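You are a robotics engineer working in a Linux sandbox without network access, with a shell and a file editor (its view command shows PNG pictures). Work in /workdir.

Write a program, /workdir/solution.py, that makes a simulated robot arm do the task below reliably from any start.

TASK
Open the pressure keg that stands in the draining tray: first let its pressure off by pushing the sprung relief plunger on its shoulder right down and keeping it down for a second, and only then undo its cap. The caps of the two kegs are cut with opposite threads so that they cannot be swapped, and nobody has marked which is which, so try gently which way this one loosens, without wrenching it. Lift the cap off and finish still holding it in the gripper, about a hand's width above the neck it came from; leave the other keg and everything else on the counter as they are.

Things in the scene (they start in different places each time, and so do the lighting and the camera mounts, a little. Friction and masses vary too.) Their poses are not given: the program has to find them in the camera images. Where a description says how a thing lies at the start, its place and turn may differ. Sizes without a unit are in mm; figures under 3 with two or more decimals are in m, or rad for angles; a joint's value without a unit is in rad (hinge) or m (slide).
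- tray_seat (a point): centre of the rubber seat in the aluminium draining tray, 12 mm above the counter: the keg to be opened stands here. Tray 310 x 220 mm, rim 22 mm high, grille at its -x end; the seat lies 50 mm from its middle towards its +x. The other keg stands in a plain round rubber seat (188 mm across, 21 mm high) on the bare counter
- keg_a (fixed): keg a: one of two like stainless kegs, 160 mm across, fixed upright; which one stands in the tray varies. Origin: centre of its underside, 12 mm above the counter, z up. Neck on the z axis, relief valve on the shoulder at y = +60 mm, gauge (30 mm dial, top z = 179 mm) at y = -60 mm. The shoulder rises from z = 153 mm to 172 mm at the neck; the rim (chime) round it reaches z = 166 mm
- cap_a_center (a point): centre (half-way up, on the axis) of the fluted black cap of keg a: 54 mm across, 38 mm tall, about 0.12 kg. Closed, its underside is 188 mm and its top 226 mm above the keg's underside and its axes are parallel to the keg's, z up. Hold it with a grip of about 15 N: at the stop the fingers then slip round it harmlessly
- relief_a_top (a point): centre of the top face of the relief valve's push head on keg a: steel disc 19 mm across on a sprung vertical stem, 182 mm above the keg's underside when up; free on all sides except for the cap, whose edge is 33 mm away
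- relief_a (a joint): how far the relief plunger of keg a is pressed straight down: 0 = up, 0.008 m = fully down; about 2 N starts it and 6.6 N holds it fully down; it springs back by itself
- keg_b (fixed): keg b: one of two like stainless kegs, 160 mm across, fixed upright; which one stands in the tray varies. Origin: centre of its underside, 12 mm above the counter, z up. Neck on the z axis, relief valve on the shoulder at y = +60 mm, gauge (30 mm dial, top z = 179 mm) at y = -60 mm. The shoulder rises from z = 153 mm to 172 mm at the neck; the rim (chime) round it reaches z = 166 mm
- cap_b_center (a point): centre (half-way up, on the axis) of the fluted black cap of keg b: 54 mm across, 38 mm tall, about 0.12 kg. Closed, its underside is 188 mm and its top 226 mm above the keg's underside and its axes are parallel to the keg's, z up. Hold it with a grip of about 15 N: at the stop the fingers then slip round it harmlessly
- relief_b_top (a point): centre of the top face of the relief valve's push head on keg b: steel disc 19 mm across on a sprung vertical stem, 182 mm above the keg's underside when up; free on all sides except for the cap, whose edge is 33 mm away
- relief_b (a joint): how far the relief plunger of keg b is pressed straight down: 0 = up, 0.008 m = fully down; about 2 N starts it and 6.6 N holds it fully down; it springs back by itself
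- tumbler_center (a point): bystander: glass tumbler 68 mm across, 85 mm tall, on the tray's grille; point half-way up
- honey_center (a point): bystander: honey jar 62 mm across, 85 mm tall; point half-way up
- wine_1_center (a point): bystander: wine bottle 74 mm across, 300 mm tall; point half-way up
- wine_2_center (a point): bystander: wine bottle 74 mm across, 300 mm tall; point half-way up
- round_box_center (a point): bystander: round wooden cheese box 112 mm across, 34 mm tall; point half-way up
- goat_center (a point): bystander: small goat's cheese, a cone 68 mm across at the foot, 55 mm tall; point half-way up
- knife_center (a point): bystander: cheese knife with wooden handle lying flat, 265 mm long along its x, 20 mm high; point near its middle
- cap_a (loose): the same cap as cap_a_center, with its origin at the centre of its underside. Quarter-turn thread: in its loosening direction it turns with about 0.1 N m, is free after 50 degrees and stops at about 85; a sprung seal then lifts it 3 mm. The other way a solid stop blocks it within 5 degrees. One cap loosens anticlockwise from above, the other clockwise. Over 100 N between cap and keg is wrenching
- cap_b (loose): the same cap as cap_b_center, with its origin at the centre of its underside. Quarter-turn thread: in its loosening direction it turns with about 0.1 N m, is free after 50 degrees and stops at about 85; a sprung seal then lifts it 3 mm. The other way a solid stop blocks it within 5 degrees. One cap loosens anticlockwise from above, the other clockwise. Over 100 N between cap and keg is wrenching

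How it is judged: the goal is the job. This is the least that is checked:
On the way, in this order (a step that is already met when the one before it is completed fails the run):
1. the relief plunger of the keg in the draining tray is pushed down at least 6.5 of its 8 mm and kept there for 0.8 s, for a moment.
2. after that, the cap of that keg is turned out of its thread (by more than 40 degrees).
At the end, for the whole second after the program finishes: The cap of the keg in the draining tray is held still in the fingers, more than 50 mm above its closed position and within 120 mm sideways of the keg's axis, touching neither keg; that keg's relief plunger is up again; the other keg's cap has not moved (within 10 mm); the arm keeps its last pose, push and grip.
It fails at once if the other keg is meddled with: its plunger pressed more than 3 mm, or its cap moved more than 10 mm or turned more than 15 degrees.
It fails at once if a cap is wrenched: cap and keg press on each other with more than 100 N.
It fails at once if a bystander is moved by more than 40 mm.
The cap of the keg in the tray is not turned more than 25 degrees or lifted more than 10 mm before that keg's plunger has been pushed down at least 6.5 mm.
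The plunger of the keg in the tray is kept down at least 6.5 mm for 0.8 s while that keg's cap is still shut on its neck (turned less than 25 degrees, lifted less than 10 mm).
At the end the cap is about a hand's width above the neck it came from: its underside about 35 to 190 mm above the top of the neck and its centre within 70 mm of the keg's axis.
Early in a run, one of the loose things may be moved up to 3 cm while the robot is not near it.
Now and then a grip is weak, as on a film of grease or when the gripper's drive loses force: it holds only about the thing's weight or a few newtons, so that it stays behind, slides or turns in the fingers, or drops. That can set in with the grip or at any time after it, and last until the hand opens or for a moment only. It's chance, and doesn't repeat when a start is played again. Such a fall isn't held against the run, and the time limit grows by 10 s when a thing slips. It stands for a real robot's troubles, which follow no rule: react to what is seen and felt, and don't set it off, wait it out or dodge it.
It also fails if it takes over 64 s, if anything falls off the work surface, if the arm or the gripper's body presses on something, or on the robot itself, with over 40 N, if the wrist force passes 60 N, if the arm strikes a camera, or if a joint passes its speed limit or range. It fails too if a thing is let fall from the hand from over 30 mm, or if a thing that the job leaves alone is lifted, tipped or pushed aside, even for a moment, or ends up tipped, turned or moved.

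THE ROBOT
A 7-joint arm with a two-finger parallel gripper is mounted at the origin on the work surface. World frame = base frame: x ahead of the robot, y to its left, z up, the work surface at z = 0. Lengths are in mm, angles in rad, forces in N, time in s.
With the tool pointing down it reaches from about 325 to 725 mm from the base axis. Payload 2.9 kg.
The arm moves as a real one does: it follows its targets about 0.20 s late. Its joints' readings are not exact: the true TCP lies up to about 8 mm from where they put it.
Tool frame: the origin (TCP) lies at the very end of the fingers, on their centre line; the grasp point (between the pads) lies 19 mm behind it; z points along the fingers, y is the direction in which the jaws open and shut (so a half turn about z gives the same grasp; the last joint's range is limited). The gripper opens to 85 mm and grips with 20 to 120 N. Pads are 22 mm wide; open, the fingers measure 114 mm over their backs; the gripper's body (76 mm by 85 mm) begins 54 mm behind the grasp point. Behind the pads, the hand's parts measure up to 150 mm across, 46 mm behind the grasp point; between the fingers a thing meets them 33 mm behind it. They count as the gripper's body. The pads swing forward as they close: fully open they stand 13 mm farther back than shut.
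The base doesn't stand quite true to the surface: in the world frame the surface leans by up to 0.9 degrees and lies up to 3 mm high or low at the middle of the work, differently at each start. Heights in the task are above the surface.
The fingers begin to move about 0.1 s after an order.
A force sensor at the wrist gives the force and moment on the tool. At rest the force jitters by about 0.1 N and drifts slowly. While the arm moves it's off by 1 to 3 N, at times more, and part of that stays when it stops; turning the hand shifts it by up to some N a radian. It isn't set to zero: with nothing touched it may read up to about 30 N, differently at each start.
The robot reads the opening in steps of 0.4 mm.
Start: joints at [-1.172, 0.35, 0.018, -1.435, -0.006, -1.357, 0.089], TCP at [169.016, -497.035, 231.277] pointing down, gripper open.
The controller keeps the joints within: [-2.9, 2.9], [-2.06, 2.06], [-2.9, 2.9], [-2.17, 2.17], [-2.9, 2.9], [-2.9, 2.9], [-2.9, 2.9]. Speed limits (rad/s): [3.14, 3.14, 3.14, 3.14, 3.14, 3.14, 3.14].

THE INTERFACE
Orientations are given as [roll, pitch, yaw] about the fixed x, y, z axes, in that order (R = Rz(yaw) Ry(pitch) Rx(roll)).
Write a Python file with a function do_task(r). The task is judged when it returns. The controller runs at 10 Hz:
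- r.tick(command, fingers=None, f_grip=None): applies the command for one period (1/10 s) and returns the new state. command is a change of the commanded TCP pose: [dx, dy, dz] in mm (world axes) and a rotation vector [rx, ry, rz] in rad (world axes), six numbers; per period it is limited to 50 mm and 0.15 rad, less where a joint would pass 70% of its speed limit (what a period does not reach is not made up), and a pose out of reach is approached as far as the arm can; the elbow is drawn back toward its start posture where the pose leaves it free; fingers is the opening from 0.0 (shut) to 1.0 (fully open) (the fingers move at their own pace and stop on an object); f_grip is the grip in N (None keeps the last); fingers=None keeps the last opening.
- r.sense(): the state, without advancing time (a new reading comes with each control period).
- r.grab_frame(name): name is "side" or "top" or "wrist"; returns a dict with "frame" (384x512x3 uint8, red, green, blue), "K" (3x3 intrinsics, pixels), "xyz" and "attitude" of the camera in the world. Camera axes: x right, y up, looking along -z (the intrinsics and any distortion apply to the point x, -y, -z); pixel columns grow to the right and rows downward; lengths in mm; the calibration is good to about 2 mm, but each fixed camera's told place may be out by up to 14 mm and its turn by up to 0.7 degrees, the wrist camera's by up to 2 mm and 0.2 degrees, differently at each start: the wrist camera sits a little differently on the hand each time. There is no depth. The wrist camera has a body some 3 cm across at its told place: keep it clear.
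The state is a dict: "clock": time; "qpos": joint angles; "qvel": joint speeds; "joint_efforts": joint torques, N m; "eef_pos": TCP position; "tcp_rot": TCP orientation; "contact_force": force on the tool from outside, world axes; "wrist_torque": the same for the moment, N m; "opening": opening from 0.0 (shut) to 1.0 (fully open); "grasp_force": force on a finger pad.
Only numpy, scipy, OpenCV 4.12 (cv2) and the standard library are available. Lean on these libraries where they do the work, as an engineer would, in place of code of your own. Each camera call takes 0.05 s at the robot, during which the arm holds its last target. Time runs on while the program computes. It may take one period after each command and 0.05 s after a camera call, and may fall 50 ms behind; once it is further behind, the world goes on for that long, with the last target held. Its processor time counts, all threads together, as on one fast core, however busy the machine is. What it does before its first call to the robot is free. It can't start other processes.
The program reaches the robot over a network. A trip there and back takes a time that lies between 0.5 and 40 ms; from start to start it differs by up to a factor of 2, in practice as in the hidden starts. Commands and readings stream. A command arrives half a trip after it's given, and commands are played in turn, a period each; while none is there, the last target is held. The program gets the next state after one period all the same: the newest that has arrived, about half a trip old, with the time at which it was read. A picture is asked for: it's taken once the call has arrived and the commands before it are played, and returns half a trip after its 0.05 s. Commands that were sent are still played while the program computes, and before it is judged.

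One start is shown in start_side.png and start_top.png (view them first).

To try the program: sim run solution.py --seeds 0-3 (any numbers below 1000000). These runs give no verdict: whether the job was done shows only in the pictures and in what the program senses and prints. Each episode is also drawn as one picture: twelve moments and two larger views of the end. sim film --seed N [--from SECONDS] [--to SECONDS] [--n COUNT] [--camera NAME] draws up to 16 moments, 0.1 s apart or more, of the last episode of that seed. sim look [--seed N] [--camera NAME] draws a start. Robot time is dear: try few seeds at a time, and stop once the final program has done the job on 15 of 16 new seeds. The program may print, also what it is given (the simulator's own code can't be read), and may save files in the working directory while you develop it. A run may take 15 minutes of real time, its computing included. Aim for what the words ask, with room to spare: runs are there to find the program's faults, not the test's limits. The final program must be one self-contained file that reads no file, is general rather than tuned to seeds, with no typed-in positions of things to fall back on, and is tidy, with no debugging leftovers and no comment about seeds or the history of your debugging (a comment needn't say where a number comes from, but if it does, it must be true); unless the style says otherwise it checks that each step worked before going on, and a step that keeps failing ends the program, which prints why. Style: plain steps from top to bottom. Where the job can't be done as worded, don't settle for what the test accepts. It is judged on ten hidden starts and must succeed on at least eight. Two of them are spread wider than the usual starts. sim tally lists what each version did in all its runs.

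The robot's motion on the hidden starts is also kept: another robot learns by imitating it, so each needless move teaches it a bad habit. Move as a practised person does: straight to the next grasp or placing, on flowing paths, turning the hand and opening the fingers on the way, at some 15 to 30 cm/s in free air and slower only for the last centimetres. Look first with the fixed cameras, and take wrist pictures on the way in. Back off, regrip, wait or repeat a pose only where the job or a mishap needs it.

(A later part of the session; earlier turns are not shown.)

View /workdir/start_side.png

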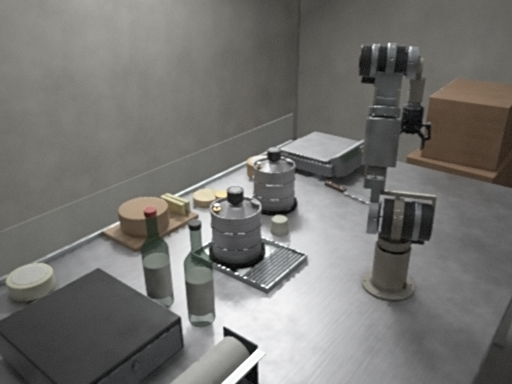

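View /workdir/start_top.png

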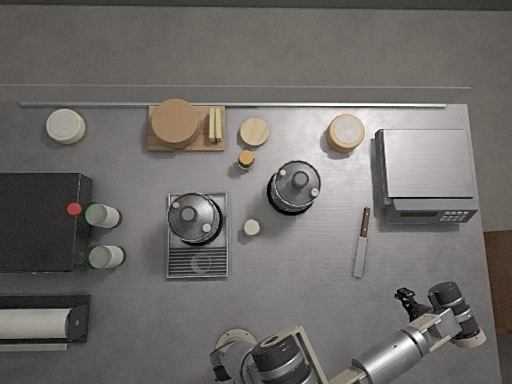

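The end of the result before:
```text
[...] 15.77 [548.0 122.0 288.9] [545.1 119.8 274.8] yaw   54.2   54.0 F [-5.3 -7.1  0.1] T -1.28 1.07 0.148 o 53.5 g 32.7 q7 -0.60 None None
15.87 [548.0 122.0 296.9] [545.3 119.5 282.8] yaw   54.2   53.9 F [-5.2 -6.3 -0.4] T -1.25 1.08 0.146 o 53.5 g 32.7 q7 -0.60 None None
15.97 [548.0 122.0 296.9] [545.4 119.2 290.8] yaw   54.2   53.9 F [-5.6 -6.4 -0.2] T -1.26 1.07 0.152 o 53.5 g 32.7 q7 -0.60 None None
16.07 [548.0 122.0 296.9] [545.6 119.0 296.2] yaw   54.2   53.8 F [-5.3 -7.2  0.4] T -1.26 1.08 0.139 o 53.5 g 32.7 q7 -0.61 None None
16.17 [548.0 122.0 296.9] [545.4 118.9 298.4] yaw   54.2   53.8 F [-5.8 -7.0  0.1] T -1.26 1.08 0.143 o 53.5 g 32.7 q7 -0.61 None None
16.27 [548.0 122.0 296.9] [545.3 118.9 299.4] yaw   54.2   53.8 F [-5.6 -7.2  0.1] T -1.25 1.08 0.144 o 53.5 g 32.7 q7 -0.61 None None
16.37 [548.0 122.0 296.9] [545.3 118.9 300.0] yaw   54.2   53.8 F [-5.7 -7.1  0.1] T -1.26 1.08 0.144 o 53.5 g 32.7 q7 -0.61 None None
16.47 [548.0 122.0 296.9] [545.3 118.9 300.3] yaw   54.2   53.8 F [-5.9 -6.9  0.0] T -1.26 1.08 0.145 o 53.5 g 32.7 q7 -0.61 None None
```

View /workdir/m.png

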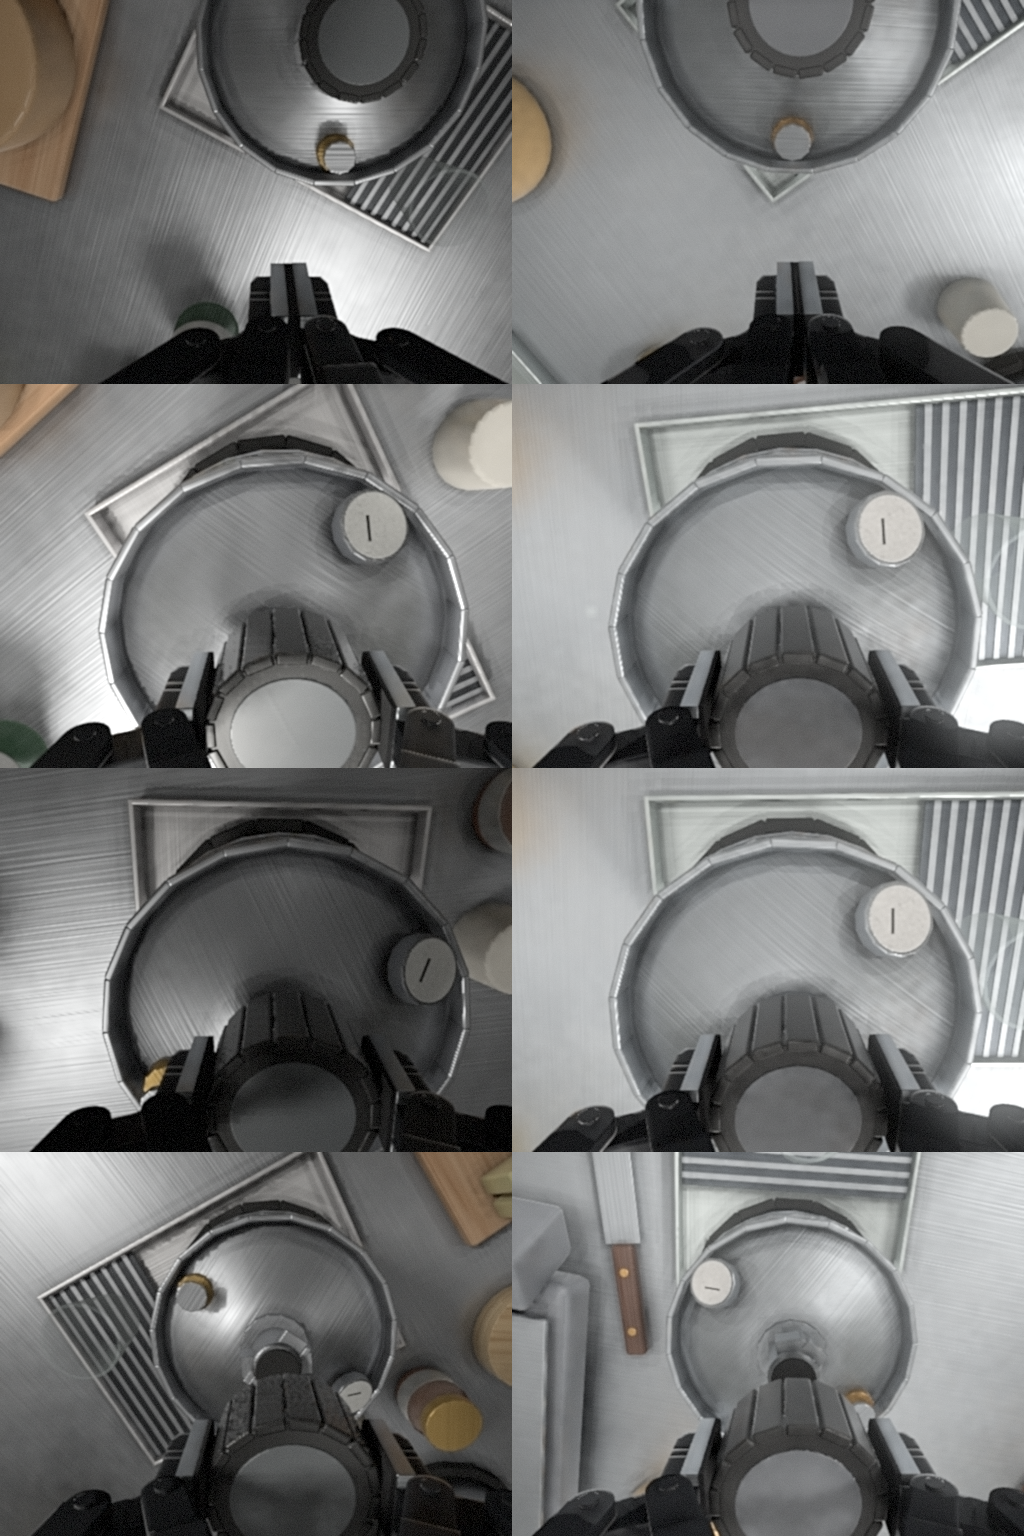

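```bash
cd /workdir; python3 - <<'E'
import pickle,glob,numpy as np
from scipy.optimize import least_squares
from scipy.spatial.transform import Rotation as Ro
np.set_printoptions(precision=2,suppress=True)
S=[]
for fn in sorted(glob.glob('data/survey*')):
    top,keg,b,log,shots=pickle.load(open(fn,'rb'))
    print(log[0][2]['eef_pos']-[169.016,-497.035,231.277], log[-1][2]['eef_pos']-log[-1][0], log[0][2]['tcp_rot'],log[-1][2]['tcp_rot']); S+=[l[2] for l in log]
for n in (0,1): S+=[l[3] for l in pickle.load(open(f'logs/{n}.pkl','rb'))[0]]
Q=np.array([s['qpos'] for s in S]); P=np.array([s['eef_pos'] for s in S])
def frames(Q):
    R=Ro.identity(len(Q)); out=[R]
    for i,(ax,sg) in enumerate(zip('zyzyzyz',(1,1,1,-1,1,-1,1))):
        R=R*Ro.from_euler(ax,sg*Q[:,i]); out.append(R)
    return out
F=frames(Q); print((F[-1].inv()*Ro.from_euler('xyz',[s['tcp_rot'] for s in S])).as_rotvec().std(0))
A=np.concatenate([f.as_matrix() for f in F],2).reshape(-1,24)
x=np.linalg.lstsq(A,P.ravel(),rcond=1e-7)[0]; print(x.reshape(8,3),np.abs(A@x-P.ravel()).max())
q2,q4=np.meshgrid(np.linspace(0,1.6,200),np.linspace(-2,0,200)); q=np.zeros((q2.size,7)); q[:,1]=q2.ravel(); q[:,3]=q4.ravel(); q[:,5]=-(np.pi-q[:,1]+q[:,3])
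p=np.concatenate([f.as_matrix() for f in frames(q)],2)@x
for z in (50,190,240,300,330,350): m=np.abs(p[:,2]-z)<3; print(z,np.hypot(*p[m,:2].T).max())
E
```

```text
[ 3.06  3.37 -2.58] [-3.45 -0.47  2.59] [-3.14  0.01 -1.24] [ 3.14 -0.   -1.05]
[-0.05  0.05 -0.17] [0.08 0.03 0.17] [-3.14  0.   -1.24] [ 3.14 -0.   -2.09]
[ 2.52  3.06 -2.61] [-3.05  0.26  2.63] [-3.14  0.01 -1.24] [ 3.14 -0.   -1.22]
[0. 0. 0.]
[[ -0.     0.   113.91]
 [  0.    32.8  113.91]
 [ -0.    32.8  211.94]
 [  0.   -28.52 211.93]
 [  0.   -28.52 192.67]
 [  0.   -26.32 192.67]
 [  0.   -26.32 156.39]
 [ -0.     0.   156.39]] 7.958078640513122e-13
50 799.323851819444
190 763.0934512507131
240 743.3204146079837
300 714.6016496923082
330 697.316788450757
350 685.1643549615994
```

```bash
cd /workdir; cat > solution.py <<'E'
"""Vent the keg in the draining tray, undo its cap and hold the cap above the neck.

Lengths are in mm, angles in rad, forces in N, moments in N m. The tool points down throughout.
"""
import cv2
import numpy as np
from scipy.interpolate import make_interp_spline, BSpline
from scipy.optimize import least_squares
from scipy.spatial.transform import Rotation

# The scene: heights above the counter, and radii.
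SEAT_Z, SEAT_R = 21.0, 94.0
GRILLE_Z = 20.0
RIM_Z, RIM_R = 178.0, 79.0
GAUGE_Z, GAUGE_R = 191.0, 14.0
PLUNGER_Z, PLUNGER_R = 194.0, 9.5
CAP_Z, CAP_R = 238.0, 27.0
DISC_R = 19.0                # the grey disc on top of the cap
VALVE_OFFSET = 60.0          # from the keg's axis to the plunger, and to the gauge opposite
STROKE = 8.0

# The robot.
PERIOD = 0.1
START_TCP = np.array([169.016, -497.035, 231.277])   # the controller's target at the start
REACH, REACH_DROP = 795.0, 85.0   # the TCP stays in a ball this big, centred this far below the base

# The way the job is done.
TRAVEL_Z = 330.0             # clears the bottles
GRIP_DEPTH = 35.0            # of the TCP below the top of the cap
GRIP = 20.0                  # the gentlest grip there is
LIFT = 105.0
PROBE_TURN = np.radians(7)   # past the stop that blocks the wrong direction
UNDO_TURN = np.radians(68)   # midway between coming free and the far stop
FAR_STOP = np.radians(78)    # from here on the far stop may be met
STOP_TORQUE = 0.4
PULL_LIMIT = 12.0
WRIST_ROOM = 1.45            # the last joint can undo the cap either way from within this angle


class Failure(Exception):
    """A step that cannot be completed."""


def heading(angle):
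    return np.stack([np.cos(angle), np.sin(angle)], axis=-1)


def wrap(angle):
    return (angle + np.pi) % (2 * np.pi) - np.pi


def ease(share):
    share = np.clip(share, 0, 1)
    return share * share * (3 - 2 * share)


# ---------------------------------------------------------------- seeing

class View:
    """One picture with its camera geometry."""

    def __init__(self, robot, camera):
        shot = robot.grab_frame(camera)
        self.rgb = shot["frame"]
        self.grey = np.log(cv2.cvtColor(self.rgb, cv2.COLOR_RGB2GRAY).astype(np.float32) + 15)
        self.origin = np.asarray(shot["xyz"], float)
        axes = Rotation.from_euler("xyz", shot["attitude"]).as_matrix() * [1, -1, -1]
        self.to_pixel = np.asarray(shot["K"]) @ axes.T

    def project(self, points):
        rays = (points - self.origin) @ self.to_pixel.T
        return rays[..., :2] / rays[..., 2:]

    def sample(self, points):
        """Log brightness at an array of world points."""
        pixels = self.project(points).astype(np.float32).reshape(-1, points.shape[-2], 2)
        values = cv2.remap(self.grey, pixels, None, cv2.INTER_LINEAR, borderMode=cv2.BORDER_REPLICATE)
        return values.reshape(points.shape[:-1])

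    def slide(self, points, z):
        """Move world points along their lines of sight to height z."""
        rays = points - self.origin
        return self.origin + rays * (z - self.origin[2]) / rays[..., 2:]

    def plan(self, image, centre, half, step, z):
        """The image redrawn as a square map of the level plane at height z."""
        corner = np.append(centre[:2] - half, z) - self.origin
        grid = np.column_stack([[step, 0, 0], [0, step, 0], corner])
        side = int(2 * half / step) + 1
        return cv2.warpPerspective(image, self.to_pixel @ grid, (side, side),
                                   flags=cv2.INTER_LINEAR | cv2.WARP_INVERSE_MAP,
                                   borderMode=cv2.BORDER_REPLICATE)

    def circle_map(self, centre, half, step, z, radius):
        """For each place of a plan, how well its edges fit a circle round it (1 at best)."""
        plan = self.plan(self.grey, centre, half, step, z)
        gx = cv2.Sobel(plan, cv2.CV_32F, 1, 0, scale=1 / 8)
        gy = cv2.Sobel(plan, cv2.CV_32F, 0, 1, scale=1 / 8)
        strength = gx * gx + gy * gy + min(0.02 * step, 0.04) ** 2
        size = int(radius / step + 3)
        y, x = np.mgrid[-size:size + 1, -size:size + 1].astype(np.float32)
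        ring = np.exp(-0.5 * (np.hypot(x, y) - radius / step) ** 2)
        ring /= ring.sum()
        twice = 2 * np.arctan2(y, x)
        pairs = ((gx * gx - gy * gy, np.cos(twice)), (2 * gx * gy, np.sin(twice)))
        return sum(cv2.filter2D(edges / strength, -1, ring * wave, borderType=cv2.BORDER_CONSTANT)
                   for edges, wave in pairs)


def grille_contrast(view, keg):
    """Contrast of a tray's grille bars beside this keg, for the tray turn that fits best."""
    along, across = np.meshgrid(np.arange(-190, -115, 2.0), np.arange(-90, 91, 9.0))
    turns = np.radians(np.arange(0, 360, 1.5))[:, None, None]
    xy = keg + along[..., None] * heading(turns) + across[..., None] * heading(turns + np.pi / 2)
    bars = np.diff(view.sample(np.insert(xy, 2, GRILLE_Z, axis=-1)), axis=2).mean(axis=1)
    return np.median(np.abs(bars), axis=1).max()


def find_tray_keg(view):
    """The axis of the keg in the tray from the top camera, or None."""
    centre, half, step = np.zeros(2), 900, 3.0
    score = (view.circle_map(centre, half, step, RIM_Z, RIM_R)
             + 0.6 * view.circle_map(centre, half, step, CAP_Z, (CAP_R + DISC_R) / 2)
             + 0.6 * view.circle_map(centre, half, step, SEAT_Z, SEAT_R))
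    kegs = []
    for _ in range(2):
        _, best, _, place = cv2.minMaxLoc(score)
        if best > 0.7:
            kegs.append(centre - half + step * np.array(place))
        cv2.circle(score, place, int(2 * RIM_R / step), 0, -1)
    contrasts = [grille_contrast(view, keg) for keg in kegs]
    return kegs[np.argmax(contrasts)] if kegs and max(contrasts) > 0.055 else None


def find_valve(view, cap, step):
    """The valve's bearing from the keg's axis, and whether its head and brass body show clearly."""
    half, shift = 90, cap[2] - CAP_Z
    bearings = np.radians(np.arange(0, 360, 1.0))

    def round_keg(score, side):
        places = (half + side * VALVE_OFFSET * heading(bearings)) / step
        score = cv2.dilate(score, np.ones((3, 3)))
        return cv2.remap(score, places.astype(np.float32)[None], None, cv2.INTER_LINEAR)[0]

    gauge = round_keg(view.circle_map(cap, half, step, GAUGE_Z + shift, GAUGE_R), -1)
    head = round_keg(view.circle_map(cap, half, step, PLUNGER_Z + shift, PLUNGER_R), 1)
    colour = view.plan(view.rgb, cap, half, step, PLUNGER_Z + shift - 10).astype(np.float32) + 10
    colour = cv2.GaussianBlur(colour, (0, 0), 6 / step)
    brass = round_keg(np.log(colour[..., 0] / colour[..., 2]), 1)
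    brass = np.clip(brass - np.median(brass), 0, 0.2)
    rough = bearings[np.argmax(gauge + 0.5 * head + 5 * brass)]
    best = np.argmax(np.where(np.abs(wrap(bearings - rough)) < 0.1, head, -1))
    return bearings[best], head[best] > 0.45 and brass[best] > 0.03


def fit_disc(view, centre):
    """Fit the cap's disc to the edges near a first guess: its centre and the share that fits."""
    spokes = heading(np.linspace(0, 2 * np.pi, 48, endpoint=False))[:, None]
    for reach in (3.0, 1.5):
        radii = DISC_R + np.arange(-reach, reach + 0.01, 0.25)[:, None]
        points = np.insert(centre[:2] + radii * spokes, 2, centre[2], axis=-1)
        fall = cv2.GaussianBlur(-np.gradient(view.sample(points), axis=1), (5, 1), 1.0)
        weight = np.maximum(fall - 0.7 * fall.max(axis=1, keepdims=True), 0)[..., None] + 1e-9
        edge = (points * weight).sum(axis=1) / weight.sum(axis=1)
        fit = least_squares(lambda c: np.linalg.norm(view.slide(edge, c[2]) - c, axis=1) - DISC_R,
                            centre, loss="cauchy", f_scale=0.25, max_nfev=15)
        centre = fit.x
    return centre, np.mean((np.abs(fit.fun) < 0.5) & (fall.max(axis=1) > 0.005))


def find_cap(view, near, spread, heights):
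    """The centre of the cap's top from the wrist camera, or None. Heights are relative to near."""
    half, guesses = spread + DISC_R + 4, []
    for z in near[2] + np.asarray(heights):
        _, best, _, place = cv2.minMaxLoc(view.circle_map(near, half, 1.0, z, DISC_R))
        guesses.append((best, *(near[:2] - half + place), z))
    for _, *guess in sorted(guesses, reverse=True)[:3]:
        centre, share = fit_disc(view, np.array(guess))
        if share > 0.8 and abs(centre[2] - guess[2]) < 20:
            return centre
    return None


# ---------------------------------------------------------------- moving

class Arm:
    """The robot together with its commanded position and yaw."""

    def __init__(self, robot):
        self.robot = robot
        self.state = robot.sense()
        at_start = np.linalg.norm(self.position - START_TCP) < 15
        self.target = START_TCP if at_start else self.position
        self.target_yaw = self.state["tcp_rot"][2]

    @property
    def position(self):
        return np.asarray(self.state["eef_pos"], float)

    @property
    def yaw(self):
        return self.target_yaw + wrap(self.state["tcp_rot"][2] - self.target_yaw)

    @property
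    def force(self):
        return np.asarray(self.state["contact_force"], float)

    @property
    def torque(self):
        return self.state["wrist_torque"][2]

    @property
    def gap(self):
        return 85 * self.state["opening"]

    @property
    def wrist_excess(self):
        """The change of yaw that brings the last joint within WRIST_ROOM."""
        joint = self.state["qpos"][6]
        return joint - np.clip(joint, -WRIST_ROOM, WRIST_ROOM)

    def step(self, move=(0, 0, 0), turn=0.0, fingers=None, grip=None):
        turn = float(np.clip(turn, -0.15, 0.15))
        self.state = self.robot.tick([*move, 0, 0, turn], fingers=fingers, f_grip=grip)
        self.target = self.target + move
        self.target_yaw += turn

    def step_to(self, position, yaw, fingers=None):
        self.step(position - self.target, yaw - self.target_yaw, fingers)

    def wait_for(self, condition, seconds):
        """Hold the target until the condition is met; tell whether it was."""
        for _ in range(round(seconds / PERIOD)):
            if condition():
                return True
            self.step()
        return condition()

    def route(self, points, yaw, speed=280.0, first=0.0, last=0.0):
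        """Poses, one per period, on a smooth path that rounds the given points and ends on the last."""
        points = np.array([self.target, *points])
        degree = min(2, len(points) - 1)
        knots = np.pad(np.linspace(0, 1, len(points) - degree + 1), degree, mode="edge")
        path = BSpline(knots, points, degree)(np.linspace(0, 1, 200))
        pieces = np.linalg.norm(np.diff(path, axis=0), axis=1) + 1e-6
        gone = np.cumsum(pieces) - pieces / 2
        pace = np.minimum(np.sqrt(first ** 2 + 1200 * gone), np.sqrt(last ** 2 + 500 * (pieces.sum() - gone)))
        times = np.append(0, np.cumsum(pieces / np.minimum(pace, speed)))
        seconds = max(times[-1], 1.4 * abs(yaw - self.target_yaw))
        shares = np.linspace(0, 1, int(seconds / PERIOD) + 2)[1:]
        positions = make_interp_spline(times, path, k=1)(shares * times[-1])
        return list(zip(positions, self.target_yaw + (yaw - self.target_yaw) * ease(shares / 0.8)))

    def move(self, points, yaw=None, **pace):
        for pose in self.route(points, self.target_yaw if yaw is None else yaw, **pace):
            self.step_to(*pose)

    def arrive(self, tolerance):
        """Let the arm catch up with its target, and make up any motion the controller dropped."""
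        for _ in range(3):
            if self.wait_for(lambda: np.linalg.norm((self.position - self.target)[:2]) < tolerance, 0.8):
                return
            goal, self.target = self.target, self.position
            self.move([goal])
        raise Failure("the arm cannot reach the keg")


def within_reach(xy, z, lowest):
    """The point lowered, at most to the lowest height, and then drawn in until it is in reach."""
    radius = np.linalg.norm(xy)
    z = max(lowest, min(z, np.sqrt(max(REACH ** 2 - radius ** 2, 0)) - REACH_DROP))
    return np.append(xy * min(1, np.sqrt(REACH ** 2 - (z + REACH_DROP) ** 2) / radius), z)


def give_way(force):
    """A small move that eases a force on the hand."""
    return np.clip(0.08 * (force - np.clip(force, -2, 2)), -0.8, 0.8)


# ---------------------------------------------------------------- the steps

def plunger_top(cap, bearing):
    return cap + [*(VALVE_OFFSET * heading(bearing)), PLUNGER_Z - CAP_Z]


def pressing_yaw(plunger, bearing):
    """Narrow side of the fingers to the cap; the camera over the keg if the last joint allows."""
    azimuth = np.arctan2(plunger[1], plunger[0])
    twist = wrap(bearing + np.pi - azimuth)
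    return azimuth + (twist if abs(twist) < 2.35 else wrap(twist + np.pi))


def look_from_above(robot):
    """Roughly where the top of the cap is, and the valve's bearing."""
    for _ in range(3):
        view = View(robot, "top")
        keg = find_tray_keg(view)
        if keg is not None:
            cap = np.append(keg, CAP_Z)
            return cap, find_valve(view, cap, 1.5)[0]
    raise Failure("no keg in a tray is seen")


def way_over(start, plunger):
    """Corners of a path up from start, across and round the base, to above the plunger."""
    way = plunger[:2] - start[:2]
    length = np.linalg.norm(way)
    corners = [plunger[:2]]
    if length > 200:
        near, far = start[:2] + way * 50 / length, plunger[:2] - way * min(180 / length, 0.5)
        middle = (near + far) / 2
        corners = [near, middle * max(1, 410 / np.linalg.norm(middle)), far, plunger[:2]]
    return [within_reach(xy, TRAVEL_Z, CAP_Z + 35) for xy in corners]


def fly_to_plunger(arm, cap, bearing):
    """Bring the shut fingers just above the plunger, steering by wrist pictures on the way in."""
    for _ in range(3):
        planned = plunger_top(cap, bearing)
        route = arm.route([*way_over(arm.target, planned), planned + [0, 0, 5]],
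                          pressing_yaw(planned, bearing), last=20)
        shift, cap_seen, valve_seen, pause = np.zeros(3), False, False, 0
        for position, yaw in route:
            miss = plunger_top(cap, bearing) - planned - shift
            low = position[2] < CAP_Z + 15 and np.linalg.norm((position - planned)[:2]) < 100
            if low and (not valve_seen or np.linalg.norm(miss) > 8):
                break
            shift += miss * min(0.6, 7 / max(np.linalg.norm(miss), 1e-6))
            arm.step_to(position + shift, yaw, fingers=0.0 if cap_seen else None)
            pause -= 1
            if pause <= 0 and not low and np.linalg.norm((arm.position - planned)[:2]) < 115:
                view, pause = View(arm.robot, "wrist"), 3
                found = find_cap(view, cap, 45, [0])
                if found is not None:
                    cap, cap_seen = found, True
                if cap_seen:
                    found, clear = find_valve(view, cap, 1.0)
                    if clear:
                        bearing, valve_seen = found, True
        else:
            arm.arrive(4)
            return cap, bearing
        arm.step(fingers=1.0)
        arm.move([within_reach(cap[:2], TRAVEL_Z - 30, CAP_Z + 35)])
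    raise Failure("the wrist camera does not find the cap and the relief valve")


def vent(arm, plunger):
    """Push the plunger onto its end stop and keep it there; tell whether that worked."""
    rest, bottom, held = arm.force, plunger[2] - STROKE, 0
    for _ in range(50):
        push, height = (arm.force - rest)[2], arm.position[2]
        if push > 10 and abs(height - bottom) > 5.5 or height < bottom - 7:
            return False
        if held == 0 and push < 10:
            rise = -1.8 if push < 4 else -1.1
        elif held == 0:
            rise = height - 2.5 - arm.target[2]
        else:
            rise = 0.1 * (push - np.clip(push, 13, 18))
        held = held + 1 if push > (8.5 if held else 10) else 0
        if held > 12:
            return True
        arm.step([0, 0, rise])
    return False


def let_pressure_off(arm, cap, bearing):
    """Vent the keg; return the top of its cap as seen from close by."""
    for _ in range(3):
        cap, bearing = fly_to_plunger(arm, cap, bearing)
        if vent(arm, plunger_top(cap, bearing)):
            return cap
        print("The plunger did not go down as it should; looking again.")
        arm.move([np.append(arm.target[:2], CAP_Z + 35)])
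        arm.step(fingers=1.0)
    raise Failure("the relief plunger cannot be held down")


def straddle_cap(arm, cap):
    """Rise off the plunger, open, and swing in level with the cap, a finger on each side of it."""
    start, yaw, turn = arm.target, arm.target_yaw, arm.wrist_excess
    rise, offset = cap[2] - GRIP_DEPTH - start[2], np.append((start - cap)[:2], 0)
    for tick in range(1, 5):
        arm.step_to(start + [0, 0, rise * tick / 4], yaw, fingers=1.0 if tick > 2 else None)
    if not arm.wait_for(lambda: arm.gap > 15, 1.5):
        raise Failure("the fingers do not open")
    ticks = max(8, int(14 * abs(turn)))
    for share in ease(np.arange(1, ticks + 1) / ticks):
        swung = Rotation.from_euler("z", turn * share).apply(offset * (1 - share))
        arm.step_to(cap + swung - [0, 0, GRIP_DEPTH], yaw + turn * share)


def holds_cap(arm):
    return abs(arm.gap - 2 * CAP_R) < 5


def grip_cap(arm):
    """Close gently on the cap; return the force and torque readings of the free hand."""
    arm.arrive(9)
    rest = arm.force, arm.torque
    arm.step(fingers=0.0, grip=GRIP)
    arm.wait_for(lambda: arm.state["grasp_force"] > GRIP / 2 or arm.gap < 2 * CAP_R - 5, 1.0)
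    arm.step(0.7 * (arm.position - arm.target))
    return rest


def turn_cap(arm, rest, direction, angle, gently):
    """Turn by the angle or up to a stop, slowly over the first part; return (angle turned, blocked)."""
    rest_force, rest_torque = rest
    start, pace = arm.yaw, 0.012
    arm.step(give_way(arm.force - rest_force), start + direction * 0.025 - arm.target_yaw)
    for _ in range(80):
        turned, left = direction * (arm.yaw - start), angle - direction * (arm.target_yaw - start)
        if direction * (rest_torque - arm.torque) > STOP_TORQUE:
            arm.step(turn=arm.yaw - direction * 0.04 - arm.target_yaw)
            return turned, True
        if turned > angle - 0.12 or not holds_cap(arm):
            break
        if turned > gently:
            pace = min(pace + 0.03, 0.09)
        arm.step(give_way(arm.force - rest_force), direction * min(pace, 0.6 * left))
    return angle, False


def cap_sag(arm):
    """How far the cap is seen to hang below its place in the fingers (0 if it is not made out)."""
    view = View(arm.robot, "wrist")
    place = np.asarray(arm.robot.sense()["eef_pos"]) + [0, 0, GRIP_DEPTH]
    found = find_cap(view, place, 8, [0, -10, -20, -30])
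    return 0.0 if found is None else place[2] - found[2]


def ease_off_neck(arm, rest):
    """Pull up lightly: "stuck" in the thread, "slipped" from the fingers, or "free"."""
    start = arm.position[2]
    for _ in range(25):
        force, risen = arm.force - rest[0], arm.position[2] - start
        if force[2] < -PULL_LIMIT:
            arm.step([0, 0, start - arm.target[2]])
            arm.wait_for(lambda: (arm.force - rest[0])[2] > -4, 0.6)
            return "stuck"
        if not holds_cap(arm):
            return "slipped"
        if risen > 12:
            return "slipped" if cap_sag(arm) > 8 else "free"
        arm.step([*give_way(force)[:2], 2.0 if risen < 4 else 5.0])
    return "stuck"


def raise_cap(arm, cap):
    """Carry the cap to its height above the neck; tell whether it sits still in the fingers."""
    z = cap[2] - GRIP_DEPTH + LIFT
    end = within_reach(cap[:2], z, z)
    arm.move([np.append(arm.target[:2], z - 40), end], first=50, speed=180)
    arm.wait_for(lambda: abs(arm.position[2] - z) < 3, 0.6)
    sag = cap_sag(arm)
    if holds_cap(arm) and sag > 5:
        print("The cap has slid in the fingers; gripping harder.")
        for _ in range(4):
            arm.step(grip=3 * GRIP)
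        if cap_sag(arm) - sag > 1.5:
            return False
    return holds_cap(arm)


def regrip(arm, cap):
    """Put the cap back if it is still held, let go, and return to it with the wrist unwound."""
    rest = arm.force
    while holds_cap(arm) and arm.target[2] > cap[2] - GRIP_DEPTH + 5 and (arm.force - rest)[2] < 4:
        room = arm.target[2] - cap[2] + GRIP_DEPTH
        arm.step([*(0.3 * (cap - arm.target)[:2]), -10 if room > 65 else -3])
    arm.step(fingers=1.0)
    if not arm.wait_for(lambda: arm.gap > 75, 1.5):
        raise Failure("the fingers do not open")
    for _ in range(3):
        found = find_cap(View(arm.robot, "wrist"), cap, 25, [0, 12, 24])
        if found is not None:
            arm.move([found - [0, 0, GRIP_DEPTH]], arm.target_yaw + arm.wrist_excess, speed=150)
            return
        arm.move([within_reach(cap[:2], arm.target[2] + 35, arm.target[2] + 35)])
    raise Failure("the cap is no longer on its neck")


def take_cap_off(arm, cap):
    """Find the loosening direction by feel, undo the cap and lift it, regripping after a slip."""
    direction = 1 if arm.state["qpos"][6] > 0 else -1
    turned, outcome = 0.0, "stuck"
    for _ in range(7):
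        if not holds_cap(arm):
            rest = grip_cap(arm)
        blocked = False
        if outcome == "stuck":
            angle, blocked = turn_cap(arm, rest, direction, UNDO_TURN, UNDO_TURN if turned else PROBE_TURN)
            turned += angle
            if blocked and turned < FAR_STOP:
                direction = -direction
                turned, blocked = turn_cap(arm, rest, direction, UNDO_TURN + 0.08, 0)
        outcome = ease_off_neck(arm, rest)
        if outcome == "free" and raise_cap(arm, cap):
            return
        print("The cap is still in its thread." if outcome == "stuck" else "The cap slipped.")
        if outcome == "stuck" and blocked:
            direction = -direction
        if outcome != "stuck" or abs(arm.wrist_excess) > 0.1:
            regrip(arm, cap)
    raise Failure("the cap does not come off")


def do_task(r):
    try:
        cap, bearing = look_from_above(r)
        arm = Arm(r)
        cap = let_pressure_off(arm, cap, bearing)
        straddle_cap(arm, cap)
        take_cap_off(arm, cap)
        print("Done: the keg is vented and its cap is held above the neck.")
    except Failure as reason:
        print(f"Stopped: {reason}.")
E
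cat > t6.py <<'E'
import pickle,glob,cv2,numpy as np,time
from solution import *
np.set_printoptions(precision=1,suppress=True,linewidth=200)
class F:
    def __init__(s,f): s.f=f
    def grab_frame(s,n): return s.f
s,d=pickle.load(open('data/probe.pkl','rb'))
out=[]
for i in range(64):
    f=dict(d['top']); f['frame']=cv2.imread(f'data/look_top_{i}.png')[...,::-1].copy()
    t=time.time(); c,b=look_from_above(F(f)); out.append((i,int(c[0]),int(c[1]),round(np.degrees(b))))
print(out,time.time()-t)
for fn in sorted(glob.glob('data/survey*')):
    top,keg,b,log,shots=pickle.load(open(fn,'rb'))
    for f,s in shots:
        t=time.time(); v=View(F(f),''); c=find_cap(v,np.array([*keg,238]),45,[0])
        print(s['eef_pos'],c,c is not None and (lambda b,k:(np.degrees(b),k))(*find_valve(v,c,1.0)),round(time.time()-t,3))
for n in (0,1):
    for k,f,s in pickle.load(open(f'logs/{n}.pkl','rb'))[1]:
        if k=='wrist' and s['opening']>.5:
            t=time.time(); p=s['eef_pos']+[0,0,35]; c=find_cap(View(F(f),''),p,8,[0,-10,-20,-30]); print(s['clock'],None if c is None else c-p,round(time.time()-t,3))
E
python3 t6.py
```

```text
[(0, 555, 126, 108), (1, 501, -348, 58), (2, 480, 123, 116), (3, 477, -150, 82), (4, 573, 195, 118), (5, 537, -312, 82), (6, 597, 285, 50), (7, 582, -183, 61), (8, 465, 255, 68), (9, 639, -177, 78), (10, 570, 279, 62), (11, 462, 78, 93), (12, 597, -234, 50), (13, 528, -222, 52), (14, 516, -144, 106), (15, 525, 165, 78), (16, 489, -309, 59), (17, 549, 135, 54), (18, 642, -234, 108), (19, 438, -183, 83), (20, 531, -297, 71), (21, 570, 189, 122), (22, 558, -267, 86), (23, 522, 273, 89), (24, 642, -231, 122), (25, 492, 201, 77), (26, 549, 237, 88), (27, 558, -234, 115), (28, 468, 165, 105), (29, 540, 111, 112), (30, 540, 270, 122), (31, 600, -174, 61), (32, 660, -216, 93), (33, 543, -348, 51), (34, 438, 294, 111), (35, 546, -216, 133), (36, 495, 108, 99), (37, 573, -324, 70), (38, 543, 240, 106), (39, 477, -282, 89), (40, 582, -195, 61), (41, 501, 285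, 122), (42, 624, 183, 114), (43, 468, 156, 79), (44, 492, 180, 110), (45, 609, 165, 111), (46, 582, 78, 59), (47, 591, 201, 86), (48, 516, 270, 89), (49, 579, 111, 79), (50, 519, 285, 82), (51, 537, -195, 68), (52, 573, -201, 48), (53, 546, -276, 127), (54, 606, -336, 109), (55, 504, -309, 45), (56, 579, 255, 122), (57, 564, 114, 59), (58, 474, -366, 119), (59, 537, -192, 73), (60, 507, -234, 99), (61, 489, -183, 59), (62, 573, -189, 63), (63, 504, -243, 65)] 0.128387451171875
[387.2  23.8 334.2] None False 0.013
[406.5  76.9 336.6] [464.9 122.6 234.5] (np.float64(117.0), np.False_) 0.015
[424.6 128.  337.2] [464.9 121.2 237.9] (np.float64(118.00000000000001), np.True_) 0.015
[439.4 169.6 321.6] [465.  121.4 237.3] (np.float64(118.00000000000001), np.True_) 0.015
[447.4 184.3 293.1] [464.9 121.1 236.2] (np.float64(118.00000000000001), np.True_) 0.014
[447.1 177.4 268.5] [464.8 120.9 236.3] (np.float64(118.00000000000001), np.True_) 0.014
[443.8 176.2 256.5] [464.8 121.  236.2] (np.float64(118.00000000000001), np.True_) 0.015
[449.1 173.6 260.4] [464.9 121.  236.4] (np.float64(118.00000000000001), np.True_) 0.014
[462.6 147.2 269.2] [465.1 120.6 237. ] (np.float64(118.00000000000001), np.True_) 0.016
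[473.1 125.5 275.6] [465.2 120.6 237.2] (np.float64(119.0), np.True_) 0.017
[474.1 129.  277.6] [464.9 120.9 236.9] (np.float64(118.00000000000001), np.True_) 0.016
[ 366.4 -383.6  331.9] [ 493.1 -352.3  237.3] (np.float64(62.0), np.False_) 0.017
[ 412.  -349.6  335.2] [ 493.7 -352.3  236.8] (np.float64(59.00000000000001), np.False_) 0.016
[ 458.2 -314.5  336.5] [ 494.2 -352.4  236.4] (np.float64(59.00000000000001), np.True_) 0.016
[ 495.2 -284.4  322.9] [ 494.4 -352.7  235.9] (np.float64(59.00000000000001), np.True_) 0.015
[ 512.8 -272.9  291.1] [ 494.5 -352.8  235.4] (np.float64(59.00000000000001), np.True_) 0.015
[ 513.3 -274.4  265.3] [ 494.4 -352.8  235.4] (np.float64(59.00000000000001), np.True_) 0.016
[ 513.6 -273.6  255.2] [ 494.4 -352.8  235.2] (np.float64(59.00000000000001), np.True_) 0.015
[ 512.  -274.5  255.4] [ 494.4 -352.8  235.3] (np.float64(59.00000000000001), np.True_) 0.015
[ 497.3 -301.5  265.3] [ 494.4 -352.7  235.6] (np.float64(59.00000000000001), np.True_) 0.015
[ 484.1 -323.3  273.4] [ 494.3 -352.7  235.8] (np.float64(59.00000000000001), np.True_) 0.015
[ 483.9 -325.2  275.2] [ 494.3 -352.7  235.9] (np.float64(59.00000000000001), np.True_) 0.015
[464.5  51.  336.1] [542.7 119.1 243.4] (np.float64(107.0), np.False_) 0.023
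[489.7  95.6 338.6] [543.5 120.1 242. ] (np.float64(110.0), np.True_) 0.019
[510.8 146.2 333.7] [543.9 120.7 241.9] (np.float64(110.0), np.True_) 0.019
[527.6 177.  309.7] [544.2 121.  241.2] (np.float64(110.0), np.True_) 0.017
[531.9 178.9 277.9] [544.2 121.  240.9] (np.float64(110.0), np.True_) 0.018
[530.6 178.1 261.6] [544.1 120.9 240.5] (np.float64(110.0), np.True_) 0.019
[528.9 177.9 256.6] [544.  120.9 240.2] (np.float64(110.0), np.True_) 0.019
[532.7 174.7 260.2] [544.  120.9 240.2] (np.float64(110.0), np.True_) 0.019
[542.  147.4 269.2] [544.  120.7 240.2] (np.float64(110.0), np.True_) 0.02
[549.6 121.3 275.7] [543.5 121.5 238.2] (np.float64(110.0), np.True_) 0.02
[549.7 127.  277.6] [543.6 121.5 238.3] (np.float64(110.0), np.True_) 0.018
3.2167 None 0.022
10.4417 None 0.019
10.625 None 0.018
11.1 None 0.021
11.575 None 0.022
12.05 None 0.02
12.5333 None 0.021
13.0167 None 0.022
13.4917 None 0.023
14.2667 [-0.9 -3.   1.2] 0.01
16.5417 None 0.02
1.9917 None 0.024
9.1167 None 0.021
9.2917 None 0.021
9.7667 None 0.02
10.2417 None 0.022
10.7167 None 0.019
11.1917 None 0.02
11.6667 None 0.019
12.1417 [3.3 2.2 2.6] 0.011
12.6167 [4.1 1.5 2.2] 0.021
13.0917 None 0.02
13.8667 None 0.021
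16.1417 None 0.02
```

```bash
cd /workdir; python3 - <<'E'
s=open('solution.py').read()
def rep(a,b):
    global s
    assert s.count(a)==1,(a,s.count(a)); s=s.replace(a,b)
rep('''        edge = (points * weight).sum(axis=1) / weight.sum(axis=1)
''','''        edge = (points * weight).sum(axis=1) / weight.sum(axis=1)
        seen = view.shows(points[:, -1])
        if seen.mean() < 0.55:
            return centre, 0.0
        edge, fall = edge[seen], fall[seen]
''')
rep('''    def sample(self''','''    def shows(self, points):
        pixels = self.project(points)
        return np.all((pixels > 1) & (pixels < np.array(self.grey.shape[::-1]) - 2), axis=-1)

    def sample(self''')
rep('import cv2\n','from collections import namedtuple\n\nimport cv2\n')
rep('''class Failure''','''# The readings of the free hand just before a grip, and how far the cap's top lies above the TCP.
Grip = namedtuple("Grip", "force torque depth")


class Failure''')
rep('''def grip_cap(arm):
    """Close gently on the cap; return the force and torque readings of the free hand."""
    arm.arrive(9)
    rest = arm.force, arm.torque
''','''def grip_cap(arm, top):
    """Close gently on the cap."""
    arm.arrive(9)
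    force, torque = arm.force, arm.torque
''')
rep('''    return rest
''','''    return Grip(force, torque, top[2] - arm.position[2])
''')
rep('''    rest_force, rest_torque = rest
''','')
s=s.replace('rest_force','grip.force').replace('rest_torque','grip.torque').replace('rest[0]','grip.force').replace('(arm, rest','(arm, grip').replace('cap_sag(arm)','cap_sag(arm, grip)').replace('raise_cap(arm, cap)','raise_cap(arm, grip, cap)')
rep('rest = grip_cap(arm)','grip = grip_cap(arm, top)')
rep('''["eef_pos"]) + [0, 0, GRIP_DEPTH]''','''["eef_pos"]) + [0, 0, grip.depth]''')
rep('''speed=150)
            return
''','''speed=150)
            return found
''')
rep('            regrip(arm, cap)','            top = regrip(arm, cap)')
rep('turned, outcome = 0.0, "stuck"','top, turned, outcome = cap, 0.0, "stuck"')
s=s.replace('GRIP = 20.0 ','GRIP_FORCE = 20.0').replace('grip=GRIP)','grip=GRIP_FORCE)').replace('GRIP / 2','GRIP_FORCE / 2').replace('3 * GRIP)','3 * GRIP_FORCE)').replace('20.0                 # the gentlest','20.0            # the gentlest').replace('f_grip=grip','f_grip=squeeze').replace('grip=None','squeeze=None').replace(' grip=GRIP_FORCE',' squeeze=GRIP_FORCE').replace('(grip=3','(squeeze=3')
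open('solution.py','w').write(s)
E
python3 t6.py | tail -24; cat solution.py logwrap.py > dev.py; sim run dev.py --seeds 3-6
```

```text
3.2167 None 0.016
10.4417 [-4.2  2.1 -0.1] 0.013
10.625 [-4.2  2.1 -0.1] 0.013
11.1 [-3.8  1.3  0.8] 0.014
11.575 [-3.5  0.6  1.3] 0.014
12.05 [-3.1 -0.5  1.6] 0.014
12.5333 [-2.6 -1.1  1.9] 0.014
13.0167 [-2.2 -2.   2.4] 0.013
13.4917 [-1.8 -2.9  1.9] 0.012
14.2667 [-0.9 -3.   1.2] 0.014
16.5417 [-1.3 -2.4  1.6] 0.013
1.9917 None 0.011
9.1167 [1.3 2.5 2.5] 0.015
9.2917 [1.2 2.5 2.5] 0.015
9.7667 [0.8 2.9 2.7] 0.016
10.2417 [0.5 4.1 2.5] 0.017
10.7167 [1.2 3.9 2.3] 0.015
11.1917 [1.5 3.8 2.4] 0.016
11.6667 [2.6 3.4 2.5] 0.015
12.1417 [3.3 2.3 2.5] 0.016
12.6167 [4.  1.4 2.6] 0.014
13.0917 [ 4.2 -0.1  2.5] 0.016
13.8667 [ 4.3 -0.8  2.4] 0.015
16.1417 [ 3.9 -0.5  2.2] 0.015
seed 3: ran (13.77 s, 0.13 s of it while the program computed)
  peaks (forces smoothed over 0.04 s; joint_speed as a share of its limit): {'wrist_N': 24.71, 'joint_speed': 0.3}
  printed:
    Done: the keg is vented and its cap is held above the neck.
    log 2
seed 4: ran (15.19 s, 0.11 s of it while the program computed)
  peaks (forces smoothed over 0.04 s; joint_speed as a share of its limit): {'wrist_N': 23.31, 'joint_speed': 0.28}
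  printed:
    Done: the keg is vented and its cap is held above the neck.
    log 4
seed 5: ran (13.42 s, 0.14 s of it while the program computed)
  peaks (forces smoothed over 0.04 s; joint_speed as a share of its limit): {'wrist_N': 19.84, 'joint_speed': 0.3}
  printed:
    Done: the keg is vented and its cap is held above the neck.
    log 3
seed 6: ran (17.95 s, 0.12 s of it while the program computed)
  peaks (forces smoothed over 0.04 s; joint_speed as a share of its limit): {'wrist_N': 18.84, 'joint_speed': 0.28}
  printed:
    Done: the keg is vented and its cap is held above the neck.
    log 5
seed 3 drawn, picture: /workdir/pics/film_10_3.png
seed 4 drawn, picture: /workdir/pics/film_10_4.png
seed 5 drawn, picture: /workdir/pics/film_10_5.png
seed 6 drawn, picture: /workdir/pics/film_10_6.png
4 run
```

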